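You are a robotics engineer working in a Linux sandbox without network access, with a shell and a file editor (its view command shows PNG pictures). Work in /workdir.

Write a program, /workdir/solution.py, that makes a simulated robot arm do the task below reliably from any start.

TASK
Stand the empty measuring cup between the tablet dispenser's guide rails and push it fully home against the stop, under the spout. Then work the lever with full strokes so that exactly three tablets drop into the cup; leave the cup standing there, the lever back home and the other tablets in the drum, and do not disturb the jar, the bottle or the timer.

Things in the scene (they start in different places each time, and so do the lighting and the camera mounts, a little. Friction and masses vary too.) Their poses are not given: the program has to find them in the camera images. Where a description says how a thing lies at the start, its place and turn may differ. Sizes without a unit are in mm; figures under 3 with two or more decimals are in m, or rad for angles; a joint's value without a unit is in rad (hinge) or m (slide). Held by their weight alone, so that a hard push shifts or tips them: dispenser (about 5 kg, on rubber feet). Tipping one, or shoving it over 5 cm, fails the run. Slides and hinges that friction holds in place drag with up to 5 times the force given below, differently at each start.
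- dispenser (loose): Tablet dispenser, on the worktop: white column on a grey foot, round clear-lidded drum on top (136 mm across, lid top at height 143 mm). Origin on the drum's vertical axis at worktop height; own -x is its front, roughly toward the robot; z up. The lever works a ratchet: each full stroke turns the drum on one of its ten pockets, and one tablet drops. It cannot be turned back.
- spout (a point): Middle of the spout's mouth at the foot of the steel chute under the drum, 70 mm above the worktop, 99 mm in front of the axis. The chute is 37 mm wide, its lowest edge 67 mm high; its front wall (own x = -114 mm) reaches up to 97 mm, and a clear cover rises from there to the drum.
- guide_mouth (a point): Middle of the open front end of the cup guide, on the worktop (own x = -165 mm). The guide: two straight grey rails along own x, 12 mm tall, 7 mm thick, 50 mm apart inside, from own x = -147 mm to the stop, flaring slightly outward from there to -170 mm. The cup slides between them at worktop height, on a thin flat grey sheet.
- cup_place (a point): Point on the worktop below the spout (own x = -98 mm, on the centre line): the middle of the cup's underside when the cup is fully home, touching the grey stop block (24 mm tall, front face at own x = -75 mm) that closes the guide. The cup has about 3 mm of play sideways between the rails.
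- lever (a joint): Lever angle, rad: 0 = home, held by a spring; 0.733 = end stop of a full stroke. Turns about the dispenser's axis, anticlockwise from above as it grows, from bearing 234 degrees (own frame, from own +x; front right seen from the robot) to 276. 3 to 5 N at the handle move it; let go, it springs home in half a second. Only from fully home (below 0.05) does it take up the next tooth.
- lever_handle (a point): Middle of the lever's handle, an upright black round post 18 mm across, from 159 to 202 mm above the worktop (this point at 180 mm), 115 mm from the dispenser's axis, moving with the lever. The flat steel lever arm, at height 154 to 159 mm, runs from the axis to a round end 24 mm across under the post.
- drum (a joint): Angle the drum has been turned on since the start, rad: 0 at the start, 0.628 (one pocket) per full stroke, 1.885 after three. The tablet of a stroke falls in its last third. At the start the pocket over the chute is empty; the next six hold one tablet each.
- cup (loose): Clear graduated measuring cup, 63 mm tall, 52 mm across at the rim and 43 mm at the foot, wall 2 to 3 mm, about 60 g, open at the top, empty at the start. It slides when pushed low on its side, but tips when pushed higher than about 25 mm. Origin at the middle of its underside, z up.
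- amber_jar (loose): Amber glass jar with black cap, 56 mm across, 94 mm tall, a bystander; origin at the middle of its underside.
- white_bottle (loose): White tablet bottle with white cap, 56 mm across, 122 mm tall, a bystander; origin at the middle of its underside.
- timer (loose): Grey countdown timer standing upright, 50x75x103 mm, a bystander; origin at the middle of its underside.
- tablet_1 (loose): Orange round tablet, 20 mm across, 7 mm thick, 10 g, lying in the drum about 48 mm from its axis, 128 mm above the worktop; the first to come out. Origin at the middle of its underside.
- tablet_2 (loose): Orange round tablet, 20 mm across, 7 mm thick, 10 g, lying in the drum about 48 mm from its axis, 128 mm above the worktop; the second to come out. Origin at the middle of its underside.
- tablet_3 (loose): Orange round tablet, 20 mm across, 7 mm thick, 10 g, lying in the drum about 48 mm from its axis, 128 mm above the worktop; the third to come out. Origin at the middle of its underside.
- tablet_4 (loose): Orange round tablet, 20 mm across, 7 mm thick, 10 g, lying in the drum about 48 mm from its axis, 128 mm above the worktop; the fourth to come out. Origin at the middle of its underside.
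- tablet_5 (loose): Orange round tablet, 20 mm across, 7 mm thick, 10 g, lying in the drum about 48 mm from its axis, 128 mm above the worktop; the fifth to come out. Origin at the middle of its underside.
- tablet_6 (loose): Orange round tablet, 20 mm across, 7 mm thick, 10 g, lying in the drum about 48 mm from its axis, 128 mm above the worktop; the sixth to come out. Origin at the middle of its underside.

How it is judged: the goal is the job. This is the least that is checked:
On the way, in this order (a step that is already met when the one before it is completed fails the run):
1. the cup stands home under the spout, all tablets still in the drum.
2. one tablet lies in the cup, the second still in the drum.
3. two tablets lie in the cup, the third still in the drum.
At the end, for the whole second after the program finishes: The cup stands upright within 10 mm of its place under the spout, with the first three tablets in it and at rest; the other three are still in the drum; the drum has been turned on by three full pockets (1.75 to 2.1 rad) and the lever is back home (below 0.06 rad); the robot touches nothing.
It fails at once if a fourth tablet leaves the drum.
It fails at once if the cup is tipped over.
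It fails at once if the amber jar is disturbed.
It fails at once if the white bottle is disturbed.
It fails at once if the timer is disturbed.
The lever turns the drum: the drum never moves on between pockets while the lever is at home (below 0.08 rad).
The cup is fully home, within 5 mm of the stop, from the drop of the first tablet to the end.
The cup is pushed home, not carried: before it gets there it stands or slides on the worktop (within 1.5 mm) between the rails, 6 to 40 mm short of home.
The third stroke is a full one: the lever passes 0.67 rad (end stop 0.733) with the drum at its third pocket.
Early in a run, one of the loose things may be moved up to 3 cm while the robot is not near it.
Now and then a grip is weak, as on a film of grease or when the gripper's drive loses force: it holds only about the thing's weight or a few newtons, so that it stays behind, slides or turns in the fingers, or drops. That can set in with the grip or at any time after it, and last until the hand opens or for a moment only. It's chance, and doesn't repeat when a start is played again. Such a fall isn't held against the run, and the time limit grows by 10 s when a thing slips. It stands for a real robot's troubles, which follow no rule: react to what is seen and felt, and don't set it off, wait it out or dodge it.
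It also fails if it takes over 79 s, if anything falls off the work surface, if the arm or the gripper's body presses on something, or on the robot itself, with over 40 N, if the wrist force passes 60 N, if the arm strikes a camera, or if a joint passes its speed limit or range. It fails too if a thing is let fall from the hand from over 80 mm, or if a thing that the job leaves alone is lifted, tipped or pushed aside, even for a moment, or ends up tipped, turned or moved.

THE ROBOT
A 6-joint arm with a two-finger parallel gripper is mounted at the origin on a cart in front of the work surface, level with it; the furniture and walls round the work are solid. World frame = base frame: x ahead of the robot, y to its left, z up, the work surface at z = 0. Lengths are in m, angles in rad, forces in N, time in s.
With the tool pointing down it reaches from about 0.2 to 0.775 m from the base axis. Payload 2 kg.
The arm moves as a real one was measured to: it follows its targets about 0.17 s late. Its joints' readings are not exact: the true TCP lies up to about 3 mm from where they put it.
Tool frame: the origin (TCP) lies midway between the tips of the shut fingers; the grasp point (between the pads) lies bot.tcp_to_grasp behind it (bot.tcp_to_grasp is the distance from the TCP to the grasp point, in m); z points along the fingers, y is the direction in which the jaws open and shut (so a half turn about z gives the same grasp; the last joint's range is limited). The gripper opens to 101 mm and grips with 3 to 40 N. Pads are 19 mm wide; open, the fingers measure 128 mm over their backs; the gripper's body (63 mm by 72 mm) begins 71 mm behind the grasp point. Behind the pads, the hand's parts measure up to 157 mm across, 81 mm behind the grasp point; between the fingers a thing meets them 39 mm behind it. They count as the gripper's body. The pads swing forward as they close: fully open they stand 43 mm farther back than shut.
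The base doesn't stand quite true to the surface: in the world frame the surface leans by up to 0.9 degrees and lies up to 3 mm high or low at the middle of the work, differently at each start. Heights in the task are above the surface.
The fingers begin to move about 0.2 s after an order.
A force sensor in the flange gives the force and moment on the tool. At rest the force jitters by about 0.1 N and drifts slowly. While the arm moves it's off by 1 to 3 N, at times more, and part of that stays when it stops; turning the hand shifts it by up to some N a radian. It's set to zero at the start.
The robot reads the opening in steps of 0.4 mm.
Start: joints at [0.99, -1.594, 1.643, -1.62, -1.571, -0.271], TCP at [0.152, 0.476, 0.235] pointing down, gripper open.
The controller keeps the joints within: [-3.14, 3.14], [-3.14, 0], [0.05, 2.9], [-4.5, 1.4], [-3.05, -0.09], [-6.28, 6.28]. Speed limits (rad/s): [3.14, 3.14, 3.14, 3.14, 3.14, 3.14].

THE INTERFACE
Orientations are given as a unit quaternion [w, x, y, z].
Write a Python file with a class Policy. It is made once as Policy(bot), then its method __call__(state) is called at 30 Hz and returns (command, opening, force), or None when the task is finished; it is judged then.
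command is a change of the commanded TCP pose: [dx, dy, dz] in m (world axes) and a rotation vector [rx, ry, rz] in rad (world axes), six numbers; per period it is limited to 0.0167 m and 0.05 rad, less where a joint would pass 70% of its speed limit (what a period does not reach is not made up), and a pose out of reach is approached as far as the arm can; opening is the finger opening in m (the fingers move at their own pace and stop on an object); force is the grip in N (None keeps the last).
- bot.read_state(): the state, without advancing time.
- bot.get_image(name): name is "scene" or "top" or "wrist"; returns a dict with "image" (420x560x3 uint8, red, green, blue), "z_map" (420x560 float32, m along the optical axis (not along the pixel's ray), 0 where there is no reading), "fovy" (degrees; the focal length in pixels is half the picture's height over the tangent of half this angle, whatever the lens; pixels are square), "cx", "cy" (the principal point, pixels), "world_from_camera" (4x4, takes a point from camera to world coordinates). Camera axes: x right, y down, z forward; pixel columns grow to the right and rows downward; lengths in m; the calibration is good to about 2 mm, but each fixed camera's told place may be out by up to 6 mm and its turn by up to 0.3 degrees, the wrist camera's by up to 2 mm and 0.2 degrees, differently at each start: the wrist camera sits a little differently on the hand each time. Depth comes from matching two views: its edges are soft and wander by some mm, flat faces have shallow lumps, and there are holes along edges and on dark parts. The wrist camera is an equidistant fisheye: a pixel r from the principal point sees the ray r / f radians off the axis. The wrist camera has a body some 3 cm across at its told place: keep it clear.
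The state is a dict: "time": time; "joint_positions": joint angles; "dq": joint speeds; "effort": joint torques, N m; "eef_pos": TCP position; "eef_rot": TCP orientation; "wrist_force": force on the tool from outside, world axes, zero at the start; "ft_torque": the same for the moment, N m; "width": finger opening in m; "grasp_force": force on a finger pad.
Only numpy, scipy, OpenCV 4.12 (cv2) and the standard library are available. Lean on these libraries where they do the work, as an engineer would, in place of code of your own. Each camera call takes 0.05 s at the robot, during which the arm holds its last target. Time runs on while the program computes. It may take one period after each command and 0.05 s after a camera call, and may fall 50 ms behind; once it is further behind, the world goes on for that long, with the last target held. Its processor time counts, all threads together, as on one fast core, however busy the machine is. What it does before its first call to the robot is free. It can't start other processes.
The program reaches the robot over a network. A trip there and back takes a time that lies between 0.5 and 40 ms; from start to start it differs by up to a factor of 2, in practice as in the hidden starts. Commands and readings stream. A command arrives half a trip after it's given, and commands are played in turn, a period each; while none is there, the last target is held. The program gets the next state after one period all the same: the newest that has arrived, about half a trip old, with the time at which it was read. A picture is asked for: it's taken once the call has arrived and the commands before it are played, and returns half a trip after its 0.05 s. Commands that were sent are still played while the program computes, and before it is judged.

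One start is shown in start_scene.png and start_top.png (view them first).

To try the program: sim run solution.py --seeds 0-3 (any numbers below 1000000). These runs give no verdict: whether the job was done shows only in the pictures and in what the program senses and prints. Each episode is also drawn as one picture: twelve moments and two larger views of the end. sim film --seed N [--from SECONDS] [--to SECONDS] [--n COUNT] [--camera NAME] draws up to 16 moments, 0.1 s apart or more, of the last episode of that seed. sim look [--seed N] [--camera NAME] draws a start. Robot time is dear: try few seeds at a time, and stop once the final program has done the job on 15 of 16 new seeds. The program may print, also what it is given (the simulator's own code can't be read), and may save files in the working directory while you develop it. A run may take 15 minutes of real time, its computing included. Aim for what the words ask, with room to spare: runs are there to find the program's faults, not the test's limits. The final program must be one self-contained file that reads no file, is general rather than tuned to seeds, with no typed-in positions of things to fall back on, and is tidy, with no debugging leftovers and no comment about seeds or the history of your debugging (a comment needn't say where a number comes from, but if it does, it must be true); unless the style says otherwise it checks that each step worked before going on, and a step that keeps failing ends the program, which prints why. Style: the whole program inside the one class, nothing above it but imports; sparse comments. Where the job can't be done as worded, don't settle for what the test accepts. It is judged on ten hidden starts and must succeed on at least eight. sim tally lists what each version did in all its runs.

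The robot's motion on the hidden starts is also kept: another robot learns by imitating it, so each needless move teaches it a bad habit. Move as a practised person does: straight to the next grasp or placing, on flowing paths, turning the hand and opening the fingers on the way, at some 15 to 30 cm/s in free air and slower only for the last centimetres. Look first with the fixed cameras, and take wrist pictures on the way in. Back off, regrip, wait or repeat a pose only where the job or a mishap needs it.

View /workdir/start_scene.png

View /workdir/start_top.png

```bash
cd /workdir; ls -la; sim --help; sim run --help; sim look --help; sim film --help; nproc; python3 -c "import matplotlib; print(matplotlib.__version__)"; python3 -V
```

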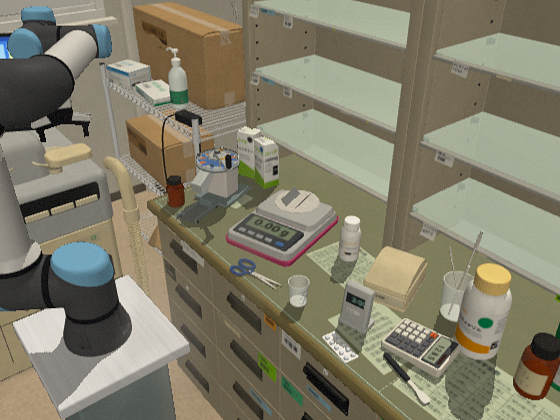

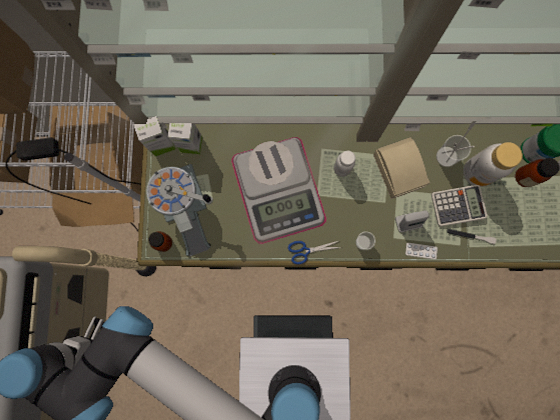

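```text
total 792
drwxr-xr-x  3 agent agent   4096 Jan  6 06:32 .
drwxr-xr-x 23 root  root    4096 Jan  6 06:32 ..
drwxr-xr-x  2 agent agent   4096 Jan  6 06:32 pics
-rw-r--r--  1 agent agent 425209 Jan  1  1970 start_scene.png
-rw-r--r--  1 agent agent 369604 Jan  1  1970 start_top.png
usage: sim [-h] {run,look,film,tally} ...

positional arguments:
  {run,look,film,tally}

options:
  -h, --help            show this help message and exit
usage: sim run [-h] [--seeds SEEDS] [--film] program

positional arguments:
  program

options:
  -h, --help     show this help message and exit
  --seeds SEEDS
  --film
usage: sim look [-h] [--seed SEED] [--camera CAMERA]

options:
  -h, --help       show this help message and exit
  --seed SEED
  --camera CAMERA
usage: sim film [-h] [--seed SEED] [--from START] [--to STOP] [--n N]
                [--camera CAMERA]

options:
  -h, --help       show this help message and exit
  --seed SEED
  --from START
  --to STOP
  --n N
  --camera CAMERA
4
Python 3.13.15
Traceback (most recent call last):
  File "<string>", line 1, in <module>
    import matplotlib; print(matplotlib.__version__)
    ^^^^^^^^^^^^^^^^^
ModuleNotFoundError: No module named 'matplotlib'
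```

```bash
cd /workdir; mkdir -p d; cat > dump.py <<'E'
import numpy as np, pickle, os, glob
class Policy:
    def __init__(s,bot):
        s.bot=bot
    def __call__(s,st):
        d={'st':st,'t2g':s.bot.tcp_to_grasp}
        for n in ('scene','top','wrist'):
            d[n]=s.bot.get_image(n)
        d['top2']=s.bot.get_image('top')
        import time
        f='/workdir/d/s_%d.pkl'%time.time_ns()
        pickle.dump(d,open(f,'wb'))
        print(f,st,s.bot.tcp_to_grasp,[a for a in dir(s.bot) if not a.startswith('_')])
        for n in ('scene','top','wrist'):
            print(n,{k:v for k,v in d[n].items() if k not in('image','z_map')})
        return None
E
time sim run dump.py --seeds 0-1; ls -la d pics
```

```text
seed 0: ran (1.58 s)
  peaks (forces smoothed over 0.04 s; joint_speed as a share of its limit): {'wrist_N': 0.03, 'joint_speed': 0.0}
  printed:
    /workdir/d/s_1799217154297900070.pkl {'time': 0.0, 'joint_positions': array([ 0.9897  , -1.5939  ,  1.643412, -1.6203  , -1.5708  , -0.27132 ]), 'dq': array([ 7.52837916e-04, -2.45752086e-04, -1.70997089e-03, -7.92820957e-04,
           -1.82060495e-03,  8.10631096e-05]), 'effort': array([ 5.71698879e-04, -2.18712921e+01, -2.24956674e+01, -2.39136780e+00,
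           -4.59917022e-03,  1.60089431e-03]), 'eef_pos': array([0.15241957, 0.47619065, 0.23498797]), 'eef_rot': array([ 3.18289498e-06,  8.07726939e-01,  5.89556775e-01, -3.25210190e-06]), 'wrist_force': array([0., 0., 0.]), 'ft_torque': array([-4.11421788e-05, -5.78883600e-04,  3.50172710e-04]), 'grasp_force': 0.0, 'width': 0.100694} 0.015 ['MotionError', 'get_image', 'read_state', 'tcp_to_grasp']
    scene {'fovy': 41.99217973726392, 'cx': 276.5396007770498, 'cy': 210.9312130648697, 'world_from_camera': array([[ 0.79018304, -0.34174179,  0.5087468 , -0.2286989 ],
           [-0.61194401, -0.39430909,  0.68559818, -0.9906024 ],
           [-0.03369406, -0.85307261, -0.5207032 ,  0.89074716],
           [ 0.        ,  0.        ,  0.        ,  1.        ]])}
    top {'fovy': 47.850567635904255, 'cx': 280.9093726102394, 'cy': 205.69779437592408, 'world_from_camera': array([[ 0.00260372, -0.98576287,  0.16812134,  0.31958228],
           [-0.99997822, -0.0015469 ,  0.00641672,  0.03248645],
           [-0.0060653 , -0.16813438, -0.98574542,  1.42541654],
           [ 0.        ,  0.        ,  0.        ,  1.        ]])}
    wrist {'fovy': 57.43921506438787, 'cx': 279.0742145567534, 'cy': 207.58730594538443, 'world_from_camera': array([[ 9.52354055e-01, -2.77286963e-01, -1.27018482e-01,
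             1.70533210e-01],
           [-3.04994100e-01, -8.65022260e-01, -3.98390624e-01,
             5.71682229e-01],
           [ 5.94711524e-04,  4.18148814e-01, -9.08378344e-01,
             4.08349081e-01],
           [ 0.00000000e+00,  0.00000000e+00,  0.00000000e+00,
             1.00000000e+00]])}
seed 1: ran (1.57 s)
  peaks (forces smoothed over 0.04 s; joint_speed as a share of its limit): {'wrist_N': 0.03, 'joint_speed': 0.0}
  printed:
    /workdir/d/s_1799217154385478687.pkl {'time': 0.0, 'joint_positions': array([ 0.9897  , -1.5939  ,  1.6434  , -1.6203  , -1.5708  , -0.271296]), 'dq': array([-0.00063514,  0.00010513, -0.00177921,  0.00089283,  0.00057311,
            0.00122786]), 'effort': array([-3.39664231e-01, -2.12745178e+01, -2.25319001e+01, -2.41538057e+00,
           -8.70306398e-03,  3.84499208e-03]), 'eef_pos': array([0.1524219 , 0.47619419, 0.23499387]), 'eef_rot': array([1.07377035e-06, 8.07734014e-01, 5.89547083e-01, 2.36500213e-06]), 'wrist_force': array([0., 0., 0.]), 'ft_torque': array([0.00670959, 0.0044728 , 0.00252825]), 'grasp_force': 0.0, 'width': 0.100694} 0.015 ['MotionError', 'get_image', 'read_state', 'tcp_to_grasp']
    scene {'fovy': 41.99217973726392, 'cx': 276.5396007770498, 'cy': 210.9312130648697, 'world_from_camera': array([[ 0.79452022, -0.3309504 ,  0.50912616, -0.20153109],
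           [-0.60711131, -0.41582581,  0.67712979, -0.96400429],
           [-0.01238858, -0.84708956, -0.53130575,  0.90883756],
           [ 0.        ,  0.        ,  0.        ,  1.        ]])}
    top {'fovy': 47.850567635904255, 'cx': 280.9093726102394, 'cy': 205.69779437592408, 'world_from_camera': array([[-0.01906532, -0.99109175,  0.13180918,  0.33661624],
           [-0.99980567,  0.01823759, -0.00748418,  0.0348618 ],
           [ 0.00501362, -0.13192625, -0.99124686,  1.42047649],
           [ 0.        ,  0.        ,  0.        ,  1.        ]])}
    wrist {'fovy': 57.43921506438787, 'cx': 279.0742145567534, 'cy': 207.58730594538443, 'world_from_camera': array([[ 9.52354077e-01, -2.77286997e-01, -1.27018239e-01,
             1.70533364e-01],
           [-3.04994030e-01, -8.65022307e-01, -3.98390576e-01,
             5.71682144e-01],
           [ 5.94916227e-04,  4.18148694e-01, -9.08378399e-01,
             4.08348874e-01],
           [ 0.00000000e+00,  0.00000000e+00,  0.00000000e+00,
             1.00000000e+00]])}
2 run
d:
total 12880
drwxr-xr-x 2 agent agent    4096 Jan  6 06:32 .
drwxr-xr-x 4 agent agent    4096 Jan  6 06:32 ..
-rw-r--r-- 1 agent agent 6587666 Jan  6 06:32 s_1799217154297900070.pkl
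-rw-r--r-- 1 agent agent 6587666 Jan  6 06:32 s_1799217154385478687.pkl

pics:
total 8
drwxr-xr-x 2 agent agent 4096 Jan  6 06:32 .
drwxr-xr-x 4 agent agent 4096 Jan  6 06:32 ..

real	0m7.663s
user	0m0.023s
sys	0m0.012s
```

```bash
cd /workdir; sim run dump.py --seeds 2-15 | grep -E "^seed|pkl" | cut -c1-60; ls pics; cat > lib.py <<'E'
import numpy as np,pickle,glob,cv2
def load():
    return [pickle.load(open(f,'rb')) for f in sorted(glob.glob('/workdir/d/s_*.pkl'))]
def cloud(im,fish=False):
    h,w=im['z_map'].shape
    f=h/2/np.tan(np.radians(im['fovy'])/2)
    u,v=np.meshgrid(np.arange(w)-im['cx'],np.arange(h)-im['cy'])
    if fish:
        r=np.hypot(u,v)+1e-9; k=np.tan(r/f)/r
    else: k=1/f
    z=im['z_map']
    P=np.dstack([u*k*z,v*k*z,z]); T=im['world_from_camera']
    W=P@T[:3,:3].T+T[:3,3]
    W[z<=0]=np.nan
    return W
def sv(n,a): cv2.imwrite(n,a[...,::-1])
def up(a,k,i=cv2.INTER_CUBIC): return cv2.resize(a,None,fx=k,fy=k,interpolation=i)
def hm(z,lo,hi):
    c=cv2.applyColorMap(np.clip((np.nan_to_num(z)-lo)/(hi-lo)*255,0,255).astype('u1'),cv2.COLORMAP_TURBO)[...,::-1].copy(); c[np.isnan(z)]=0; return c
E
python3 -c "
from lib import *
D=load()
t=[d['top']['image'][90:300] for d in D]
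sv('a.png',np.vstack([np.hstack(t[i:i+3]) for i in range(0,15,3)]))
d=D[0]
sv('b.png',np.vstack([up(d['top']['image'][90:300],3),up(hm(cloud(d['top'])[90:300,:,2],-.02,.2),3,0)]))
"
```

View /workdir/a.png

View /workdir/b.png

```text
seed 2: ran (1.58 s)
    /workdir/d/s_1799217176259034366.pkl {'time': 0.0, 'join
seed 3: ran (1.61 s)
    /workdir/d/s_1799217176700077057.pkl {'time': 0.0, 'join
seed 4: ran (1.6 s)
    /workdir/d/s_1799217177639778463.pkl {'time': 0.0, 'join
seed 5: ran (1.6 s)
    /workdir/d/s_1799217177875252433.pkl {'time': 0.0, 'join
seed 6: ran (1.62 s)
    /workdir/d/s_1799217184023853297.pkl {'time': 0.0, 'join
seed 7: ran (1.62 s)
    /workdir/d/s_1799217185285319296.pkl {'time': 0.0, 'join
seed 8: ran (1.6 s)
    /workdir/d/s_1799217186763819656.pkl {'time': 0.0, 'join
seed 9: ran (1.6 s)
    /workdir/d/s_1799217186400902102.pkl {'time': 0.0, 'join
seed 10: ran (1.58 s)
    /workdir/d/s_1799217191833176297.pkl {'time': 0.0, 'join
seed 11: ran (1.57 s)
    /workdir/d/s_1799217193500636362.pkl {'time': 0.0, 'join
seed 12: ran (1.63 s)
    /workdir/d/s_1799217194115499145.pkl {'time': 0.0, 'join
seed 13: ran (1.58 s)
    /workdir/d/s_1799217195215993513.pkl {'time': 0.0, 'join
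seed 14: ran (1.62 s)
    /workdir/d/s_1799217199700065043.pkl {'time': 0.0, 'join
seed 15: ran (1.59 s)
    /workdir/d/s_1799217202705622933.pkl {'time': 0.0, 'join
```

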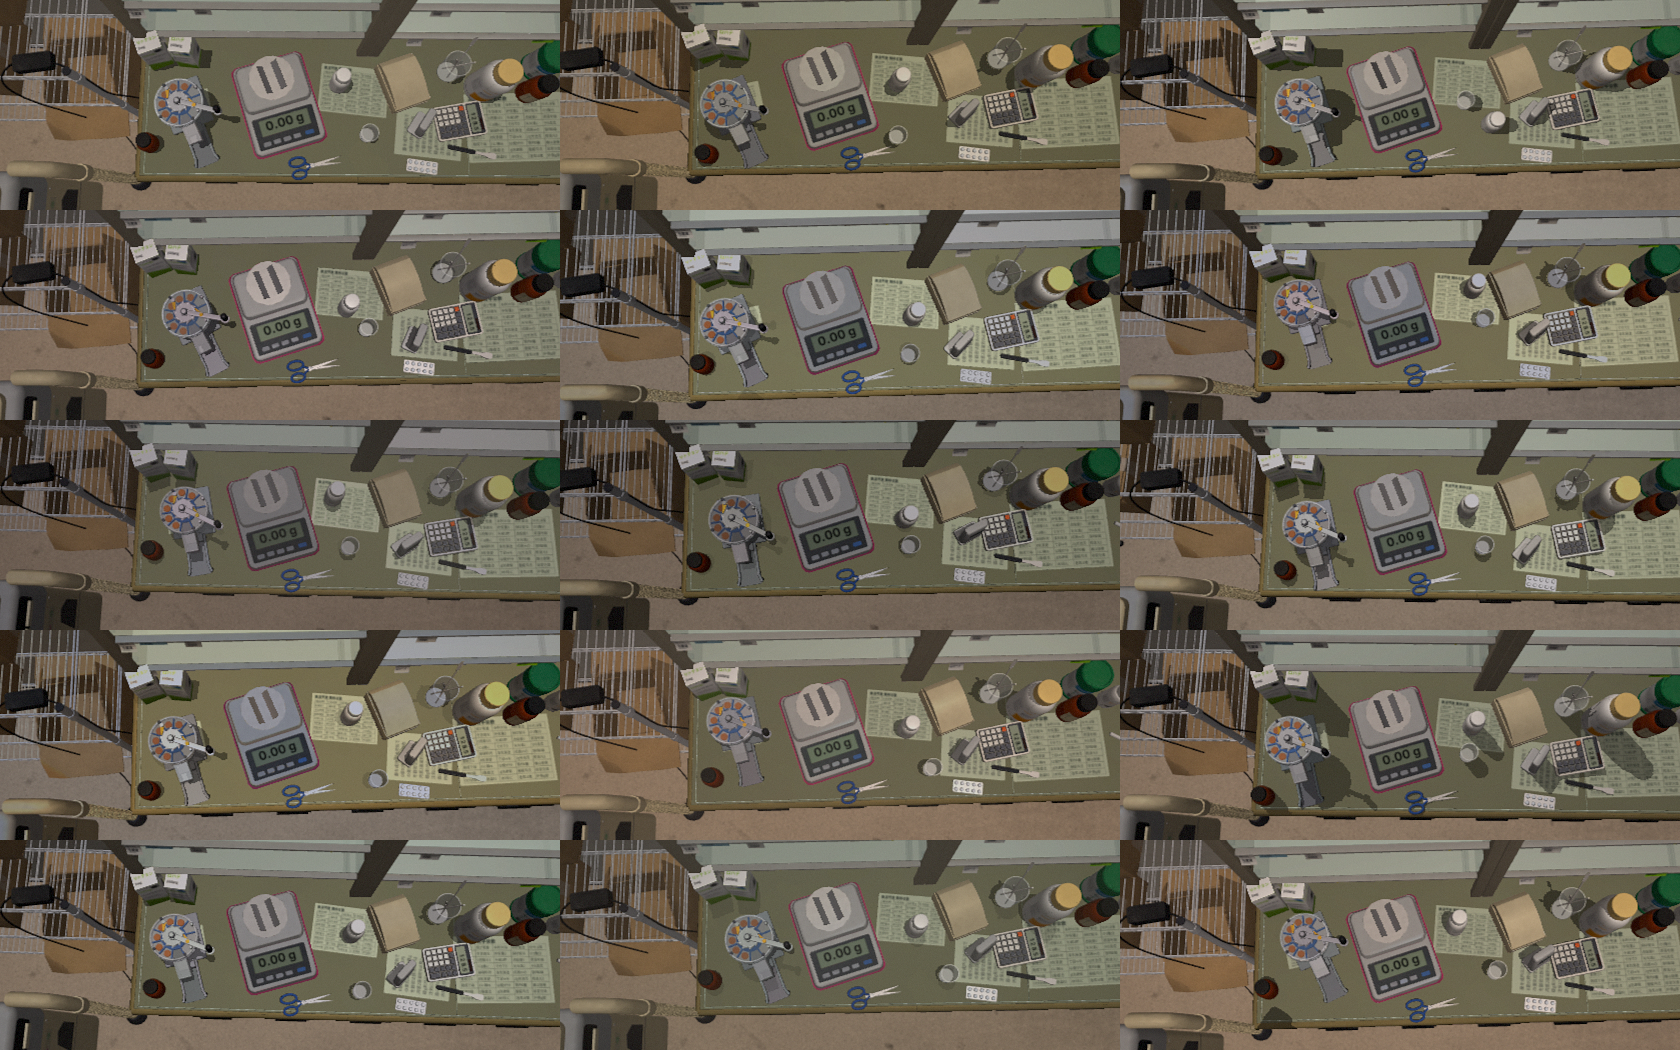

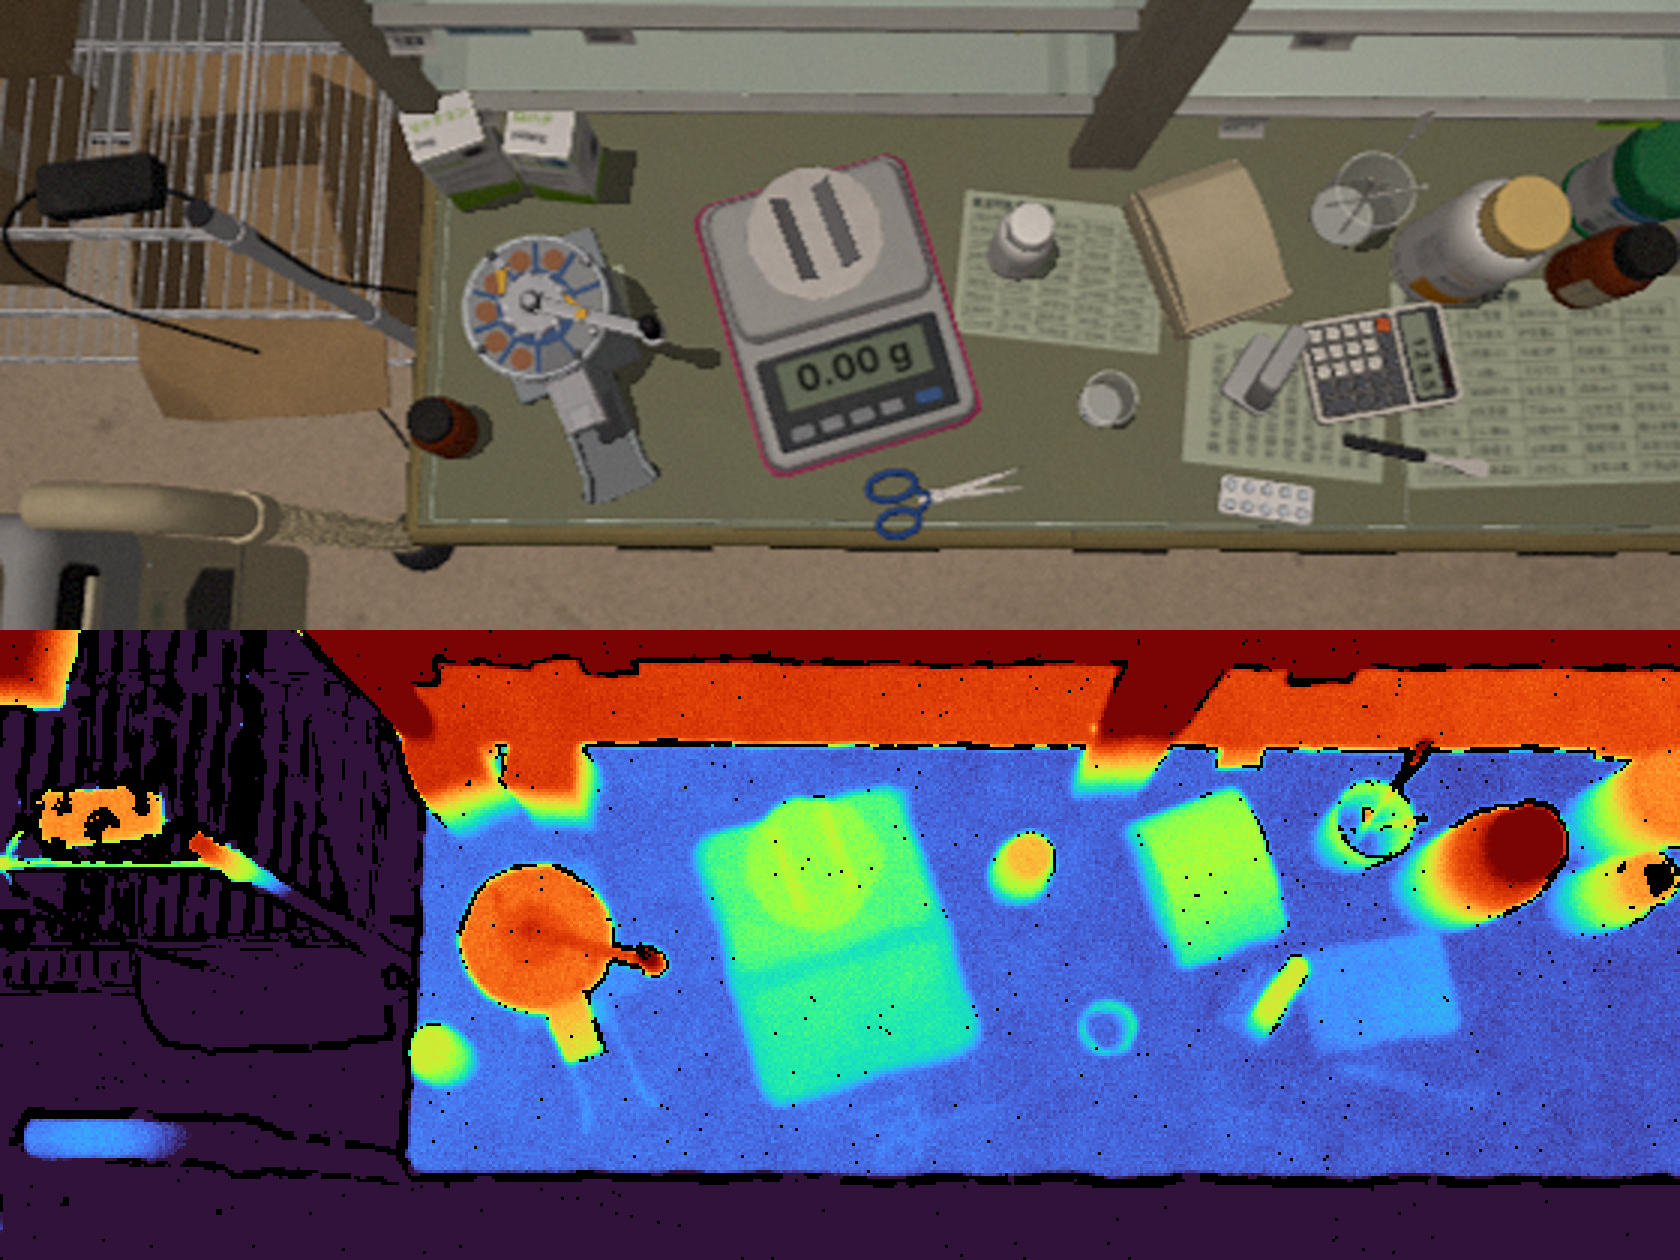

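```bash
cd /workdir; cat >> lib.py <<'E'
def ortho(W,x0,x1,y0,y1,res,col=None,rad=1):
    P=W.reshape(-1,3); ok=np.isfinite(P[:,2])&(P[:,0]>x0)&(P[:,0]<x1)&(P[:,1]>y0)&(P[:,1]<y1)&(P[:,2]<.5)
    c=hm(P[:,2][:,None],-.02,.22)[:,0] if col is None else col.reshape(-1,3)
    P=P[ok];c=c[ok];o=np.argsort(P[:,2]);P=P[o];c=c[o]
    im=np.zeros((int((x1-x0)/res)+1,int((y1-y0)/res)+1,3),'u1')
    for p,k in zip(P,c): cv2.circle(im,(int((y1-p[1])/res),int((x1-p[0])/res)),rad,k.tolist(),-1)
    st=.1 if y1-y0>.5 else .05
    for x in np.arange(np.ceil(x0/st)*st,x1,st): r=int((x1-x)/res); im[r,::3]=255; cv2.putText(im,'%.2f'%x,(0,r),0,.4,(255,255,255))
    for y in np.arange(np.ceil(y0/st)*st,y1,st): r=int((y1-y)/res); im[::3,r]=255; cv2.putText(im,'%.2f'%y,(r,10),0,.4,(255,255,255))
    return im
E
python3 -c "
from lib import *
D=load()
d=D[0]
sv('a.png',np.vstack([ortho(cloud(d[n]),.3,.95,-.8,.75,.001,rad=2) for n in ('top','scene')]))
sv('b.png',np.vstack([np.hstack([d['wrist']['image'],hm(d['wrist']['z_map'],0,.5)]),up(d['scene']['image'][80:360,140:420],4)]))
"
```

View /workdir/a.png

View /workdir/b.png

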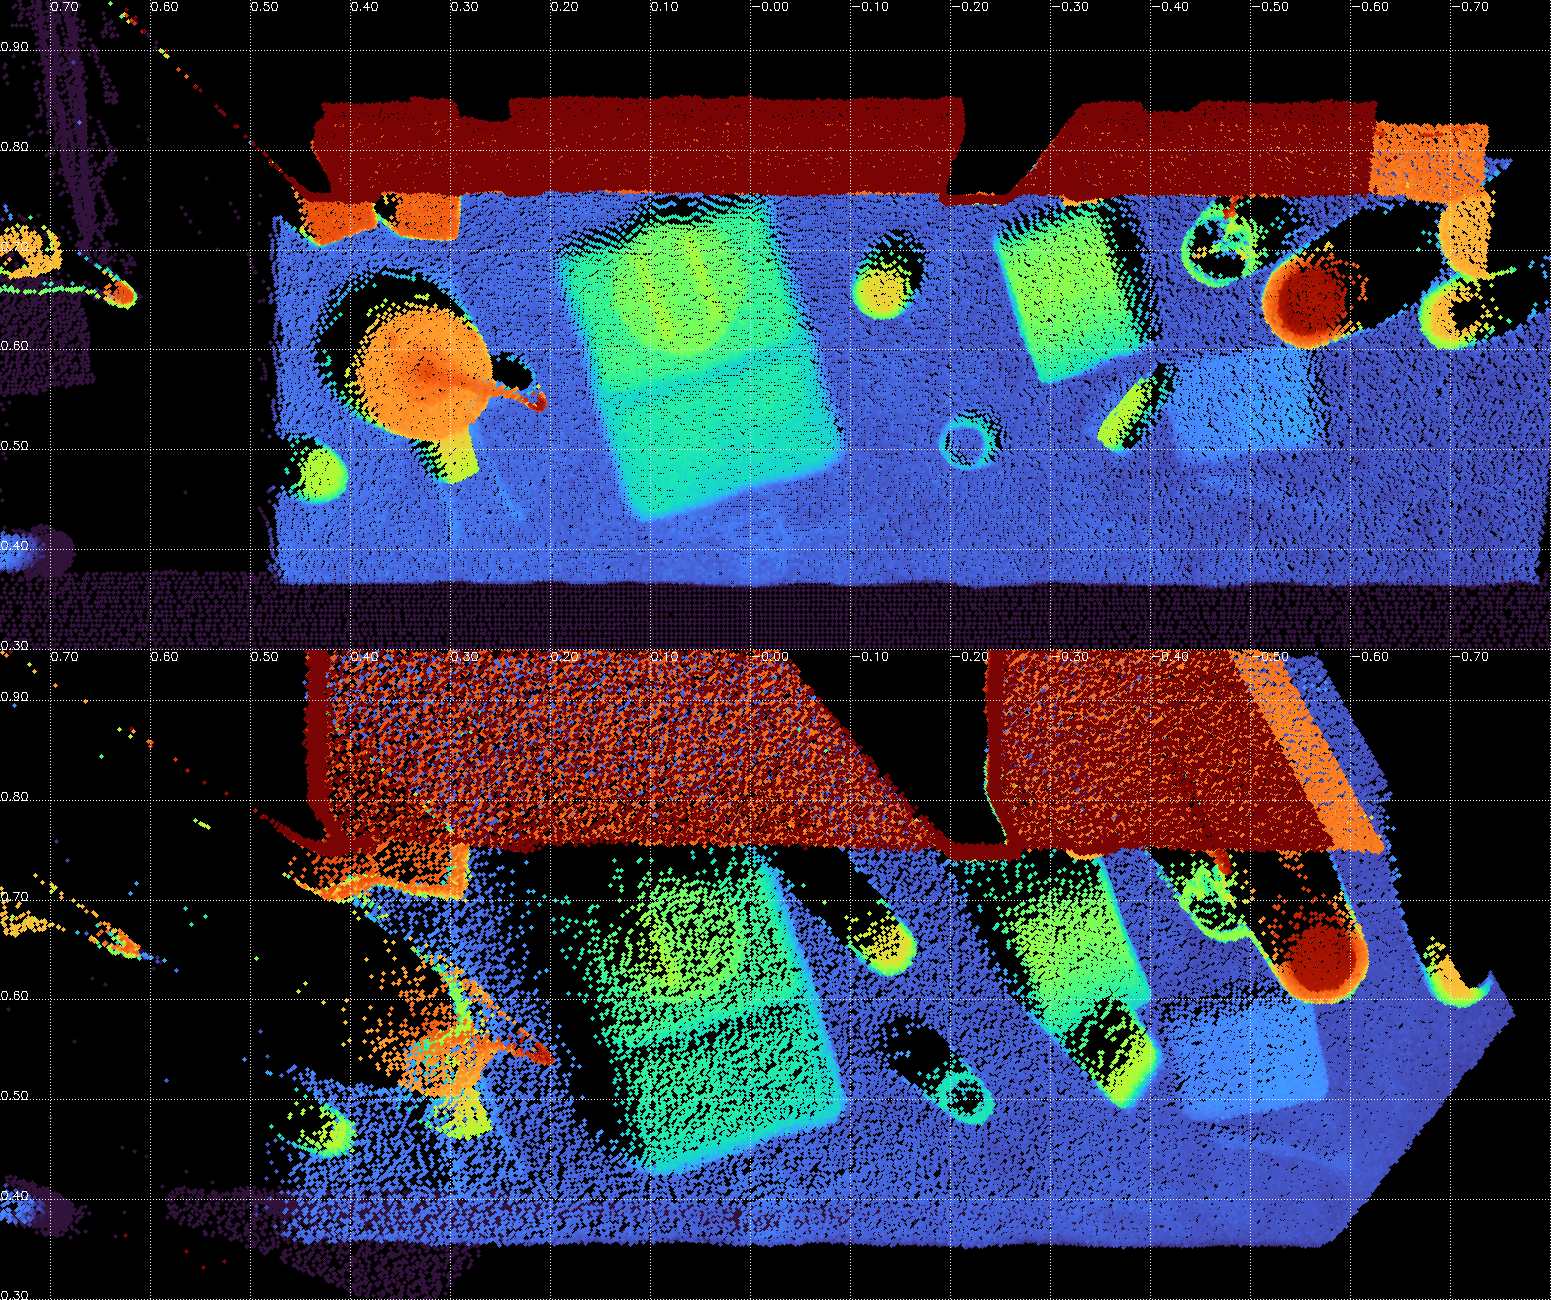

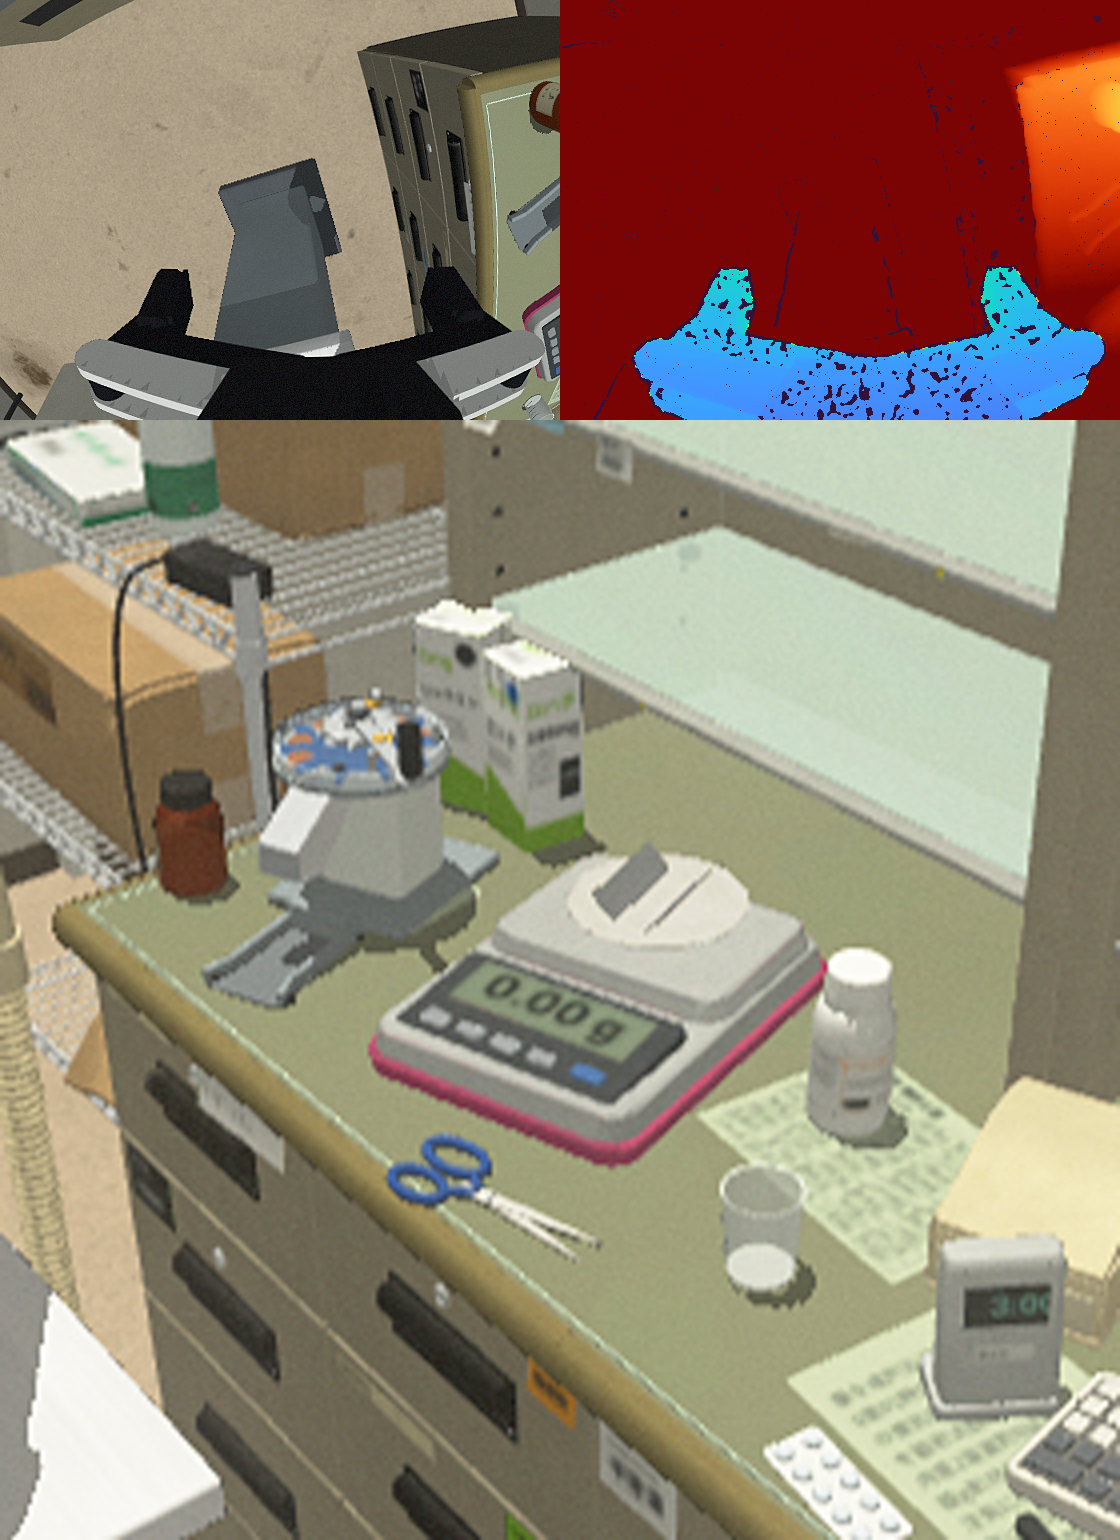

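```bash
cd /workdir; cat > coarse.py <<'E'
from lib import *
import time
from scipy import ndimage as ndi
def plane(P):
    P=P[np.abs(P[:,2])<.025]
    A=np.c_[P[:,:2],np.ones(len(P))]; c=np.array([0,0,np.median(P[:,2])])
    for tol in (.012,.006,.004,.003):
        k=np.abs(A@c-P[:,2])<tol
        c=np.linalg.lstsq(A[k],P[k,2],rcond=None)[0]
    return c
RES=.004;O=np.array([.2,-.7])
def coarse(im):
    W=cloud(im).reshape(-1,3); W=W[np.isfinite(W[:,2])]
    W=W[(W[:,0]>.2)&(W[:,0]<.8)&(abs(W[:,1])<.7)]
    c=plane(W[::7]); W[:,2]-=W[:,:2]@c[:2]+c[2]
    H=np.full((150,350),-1,'f4'); ij=((W[:,:2]-O)/RES).astype(int)
    np.maximum.at(H,(ij[:,0],ij[:,1]),W[:,2].astype('f4'))
    g=np.arange(-22,23)*RES; r=np.hypot(*np.meshgrid(g,g))
    def mean(M,k): return cv2.filter2D(M.astype('f4'),-1,(k/k.sum()).astype('f4'))
    def peak(S): i=np.unravel_index(S.argmax(),S.shape); return O+(np.array(i)+.5)*RES,S.max()
    lid=(H>.133)&(H<.165)
    d,s=peak(mean(lid,r<.066)-mean(H>.12,(r>.074)&(r<.088)))
    q=W[:,:2]-d; rr=np.hypot(*q.T)
    k=(rr>.08)&(rr<.12)&(W[:,2]>.085)&(W[:,2]<.125)
    a=np.arctan2(-q[k,1],-q[k,0]); a=a[abs(a)<1]
    wall=(H>.015)&(H<.072)
    S=mean(wall,(r>.018)&(r<.026))-mean(H>.015,(r>.036)&(r<.044))-mean(H>.025,r<.010)*.5
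    cup,s2=peak(S)
    S2=S.copy(); i=((cup-O)/RES).astype(int); S2[i[0]-8:i[0]+9,i[1]-8:i[1]+9]=0
    b,s3=peak(mean((H>.112)&(H<.13),r<.016)-mean(H>.05,(r>.038)&(r<.046)))
    return c,d,s,np.degrees(np.median(a)),cup,s2,peak(S2),b,np.linalg.norm(b-cup)
if __name__=='__main__':
    np.set_printoptions(precision=3,suppress=True,legacy='1.25')
    for d in load():
        t=time.time(); r=coarse(d['top']); print(*[np.round(x,3) if not isinstance(x,tuple) else (x[0],round(x[1],2)) for x in r],round(time.time()-t,3))
E
python3 coarse.py; python3 -c "
from lib import *
from scipy.spatial.transform import Rotation as R
d=load()[0]; st=d['st']; W=cloud(d['wrist'],True); Rm=R.from_quat(st['eef_rot'],scalar_first=True).as_matrix()
L=(W-st['eef_pos'])@Rm; L=L.reshape(-1,3); L=L[np.isfinite(L[:,0])]; L=L[(L[:,2]<.02)]
T=d['wrist']['world_from_camera']; print((T[:3,3]-st['eef_pos'])@Rm, Rm.T@T[:3,:3])
im=np.zeros((700,1400,3),'u1')
for p in L:
    im[int(np.clip(-p[2]*4000+20,0,699)),int(np.clip(p[1]*4000+400,0,1399))]=255
    im[int(np.clip(-p[2]*4000+20,0,699)),int(np.clip(p[0]*4000+1100,0,1399))]=255
im[20::40,::4]=(255,0,0); im[::4,::40]=(255,0,0)
sv('a.png',im)
W=cloud(d['top']);
for x in np.arange(.42,.76,.02):
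    print(round(x,2),[int(1000*np.nanmax(np.r_[0,W[(abs(W[...,0]-x)<.01)&(abs(W[...,1]-y)<.01)][:,2]])) for y in np.arange(.2,-.12,-.02)])
"
```

View /workdir/a.png

```text
[-0.001  0.008  0.007] [0.574 0.326] 0.909 22.95 [ 0.506 -0.218] 0.882 (array([ 0.518, -0.466]), 0.43) [ 0.662 -0.134] 0.177 0.075
[-0.014  0.002  0.009] [0.546 0.346] 0.913 24.934 [ 0.462 -0.138] 0.845 (array([ 0.518, -0.442]), 0.41) [ 0.622 -0.154] 0.161 0.057
[ 0.005  0.012 -0.   ] [0.57  0.318] 0.893 17.519 [ 0.582 -0.166] 0.806 (array([ 0.518, -0.462]), 0.47) [ 0.51  -0.246] 0.108 0.049
[ 0.012  0.    -0.01 ] [0.558 0.294] 0.888 25.086 [ 0.53 -0.23] 0.754 (array([ 0.558, -0.462]), 0.41) [ 0.586 -0.174] 0.079 0.05
[-0.013 -0.002  0.004] [0.566 0.342] 0.924 21.796 [ 0.47  -0.178] 0.77 (array([ 0.506, -0.458]), 0.44) [ 0.582 -0.194] 0.113 0.051
[-0.001  0.012 -0.006] [0.602 0.318] 0.896 14.664 [ 0.566 -0.23 ] 0.72 (array([ 0.518, -0.454]), 0.35) [ 0.662 -0.202] 0.1 0.053
[-0.008  0.     0.009] [0.586 0.298] 0.895 12.825 [ 0.51  -0.186] 0.765 (array([ 0.558, -0.446]), 0.39) [ 0.658 -0.142] 0.154 0.039
[ 0.011  0.013 -0.004] [0.562 0.298] 0.907 8.1 [ 0.502 -0.198] 0.863 (array([ 0.518, -0.458]), 0.43) [ 0.578 -0.186] 0.077 0.04
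[-0.01  -0.006  0.003] [0.562 0.314] 0.889 15.426 [ 0.522 -0.202] 0.853 (array([ 0.57 , -0.446]), 0.48) [ 0.638 -0.154] 0.126 0.039
[-0.006 -0.001  0.004] [0.558 0.322] 0.916 16.24 [ 0.446 -0.266] 0.858 (array([ 0.53 , -0.542]), 0.36) [ 0.634 -0.194] 0.201 0.042
[-0.01   0.01   0.006] [0.606 0.322] 0.899 15.142 [ 0.47  -0.266] 0.882 (array([ 0.562, -0.442]), 0.4) [ 0.59  -0.202] 0.136 0.043
[ 0.003 -0.005 -0.004] [0.55  0.342] 0.914 16.462 [ 0.542 -0.166] 0.837 (array([ 0.546, -0.454]), 0.44) [ 0.618 -0.182] 0.078 0.046
[ 0.011 -0.005 -0.003] [0.574 0.33 ] 0.913 17.117 [ 0.45  -0.218] 0.838 (array([ 0.558, -0.446]), 0.45) [ 0.626 -0.194] 0.178 0.042
[-0.005  0.004  0.007] [0.57 0.29] 0.902 20.475 [ 0.47  -0.274] 0.917 (array([ 0.526, -0.45 ]), 0.4) [ 0.606 -0.186] 0.162 0.042
[ 0.005 -0.006 -0.002] [0.598 0.306] 0.911 26.219 [ 0.51  -0.242] 0.775 (array([ 0.514, -0.45 ]), 0.46) [ 0.65  -0.138] 0.174 0.04
[ 0.     0.013 -0.003] [0.57 0.35] 0.888 13.082 [ 0.554 -0.214] 0.849 (array([ 0.51 , -0.458]), 0.42) [ 0.642 -0.202] 0.089 0.039
[ 0.09646665 -0.0118585  -0.173362  ] [[-1.55968788e-04 -9.08382221e-01 -4.18140786e-01]
 [ 9.99999812e-01 -3.89805210e-04  4.73819754e-04]
 [-5.93402897e-04 -4.18140633e-01  9.08382111e-01]]
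0.42 [12, 13, 14, 14, 15, 23, 19, 19, 16, 18, 19, 19, 20, 16, 16, 14]
0.44 [12, 14, 14, 14, 55, 63, 60, 58, 41, 18, 21, 21, 15, 11, 11, 12]
0.46 [14, 12, 12, 26, 59, 63, 63, 61, 59, 56, 48, 40, 30, 12, 11, 13]
0.48 [15, 14, 15, 37, 61, 62, 66, 63, 63, 63, 61, 56, 59, 54, 45, 16]
0.5 [16, 18, 15, 55, 67, 70, 70, 70, 67, 62, 61, 63, 64, 60, 57, 32]
0.52 [15, 15, 16, 58, 69, 67, 68, 70, 68, 64, 63, 63, 61, 60, 55, 27]
0.54 [209, 12, 42, 58, 67, 67, 70, 69, 68, 68, 69, 67, 67, 60, 55, 21]
0.56 [192, 15, 54, 71, 72, 64, 64, 67, 69, 68, 68, 72, 72, 62, 50, 11]
0.58 [17, 14, 59, 78, 81, 78, 81, 76, 77, 68, 65, 67, 66, 58, 29, 11]
0.6 [15, 17, 69, 79, 79, 87, 91, 92, 94, 76, 76, 70, 67, 57, 24, 12]
0.62 [13, 39, 72, 76, 91, 94, 104, 93, 93, 87, 79, 76, 75, 53, 12, 13]
0.64 [17, 59, 75, 87, 92, 101, 101, 89, 103, 97, 82, 76, 73, 45, 12, 91]
0.66 [30, 70, 76, 88, 91, 102, 92, 93, 101, 88, 86, 75, 65, 23, 11, 97]
0.68 [31, 71, 76, 85, 99, 100, 89, 104, 103, 90, 83, 77, 54, 12, 10, 66]
0.7 [35, 60, 70, 79, 93, 95, 92, 103, 90, 92, 77, 77, 45, 14, 11, 12]
0.72 [13, 21, 32, 46, 80, 88, 92, 97, 88, 83, 77, 68, 22, 15, 13, 11]
0.74 [741, 15, 15, 14, 32, 60, 71, 70, 68, 71, 71, 56, 12, 11, 9, 11]
```

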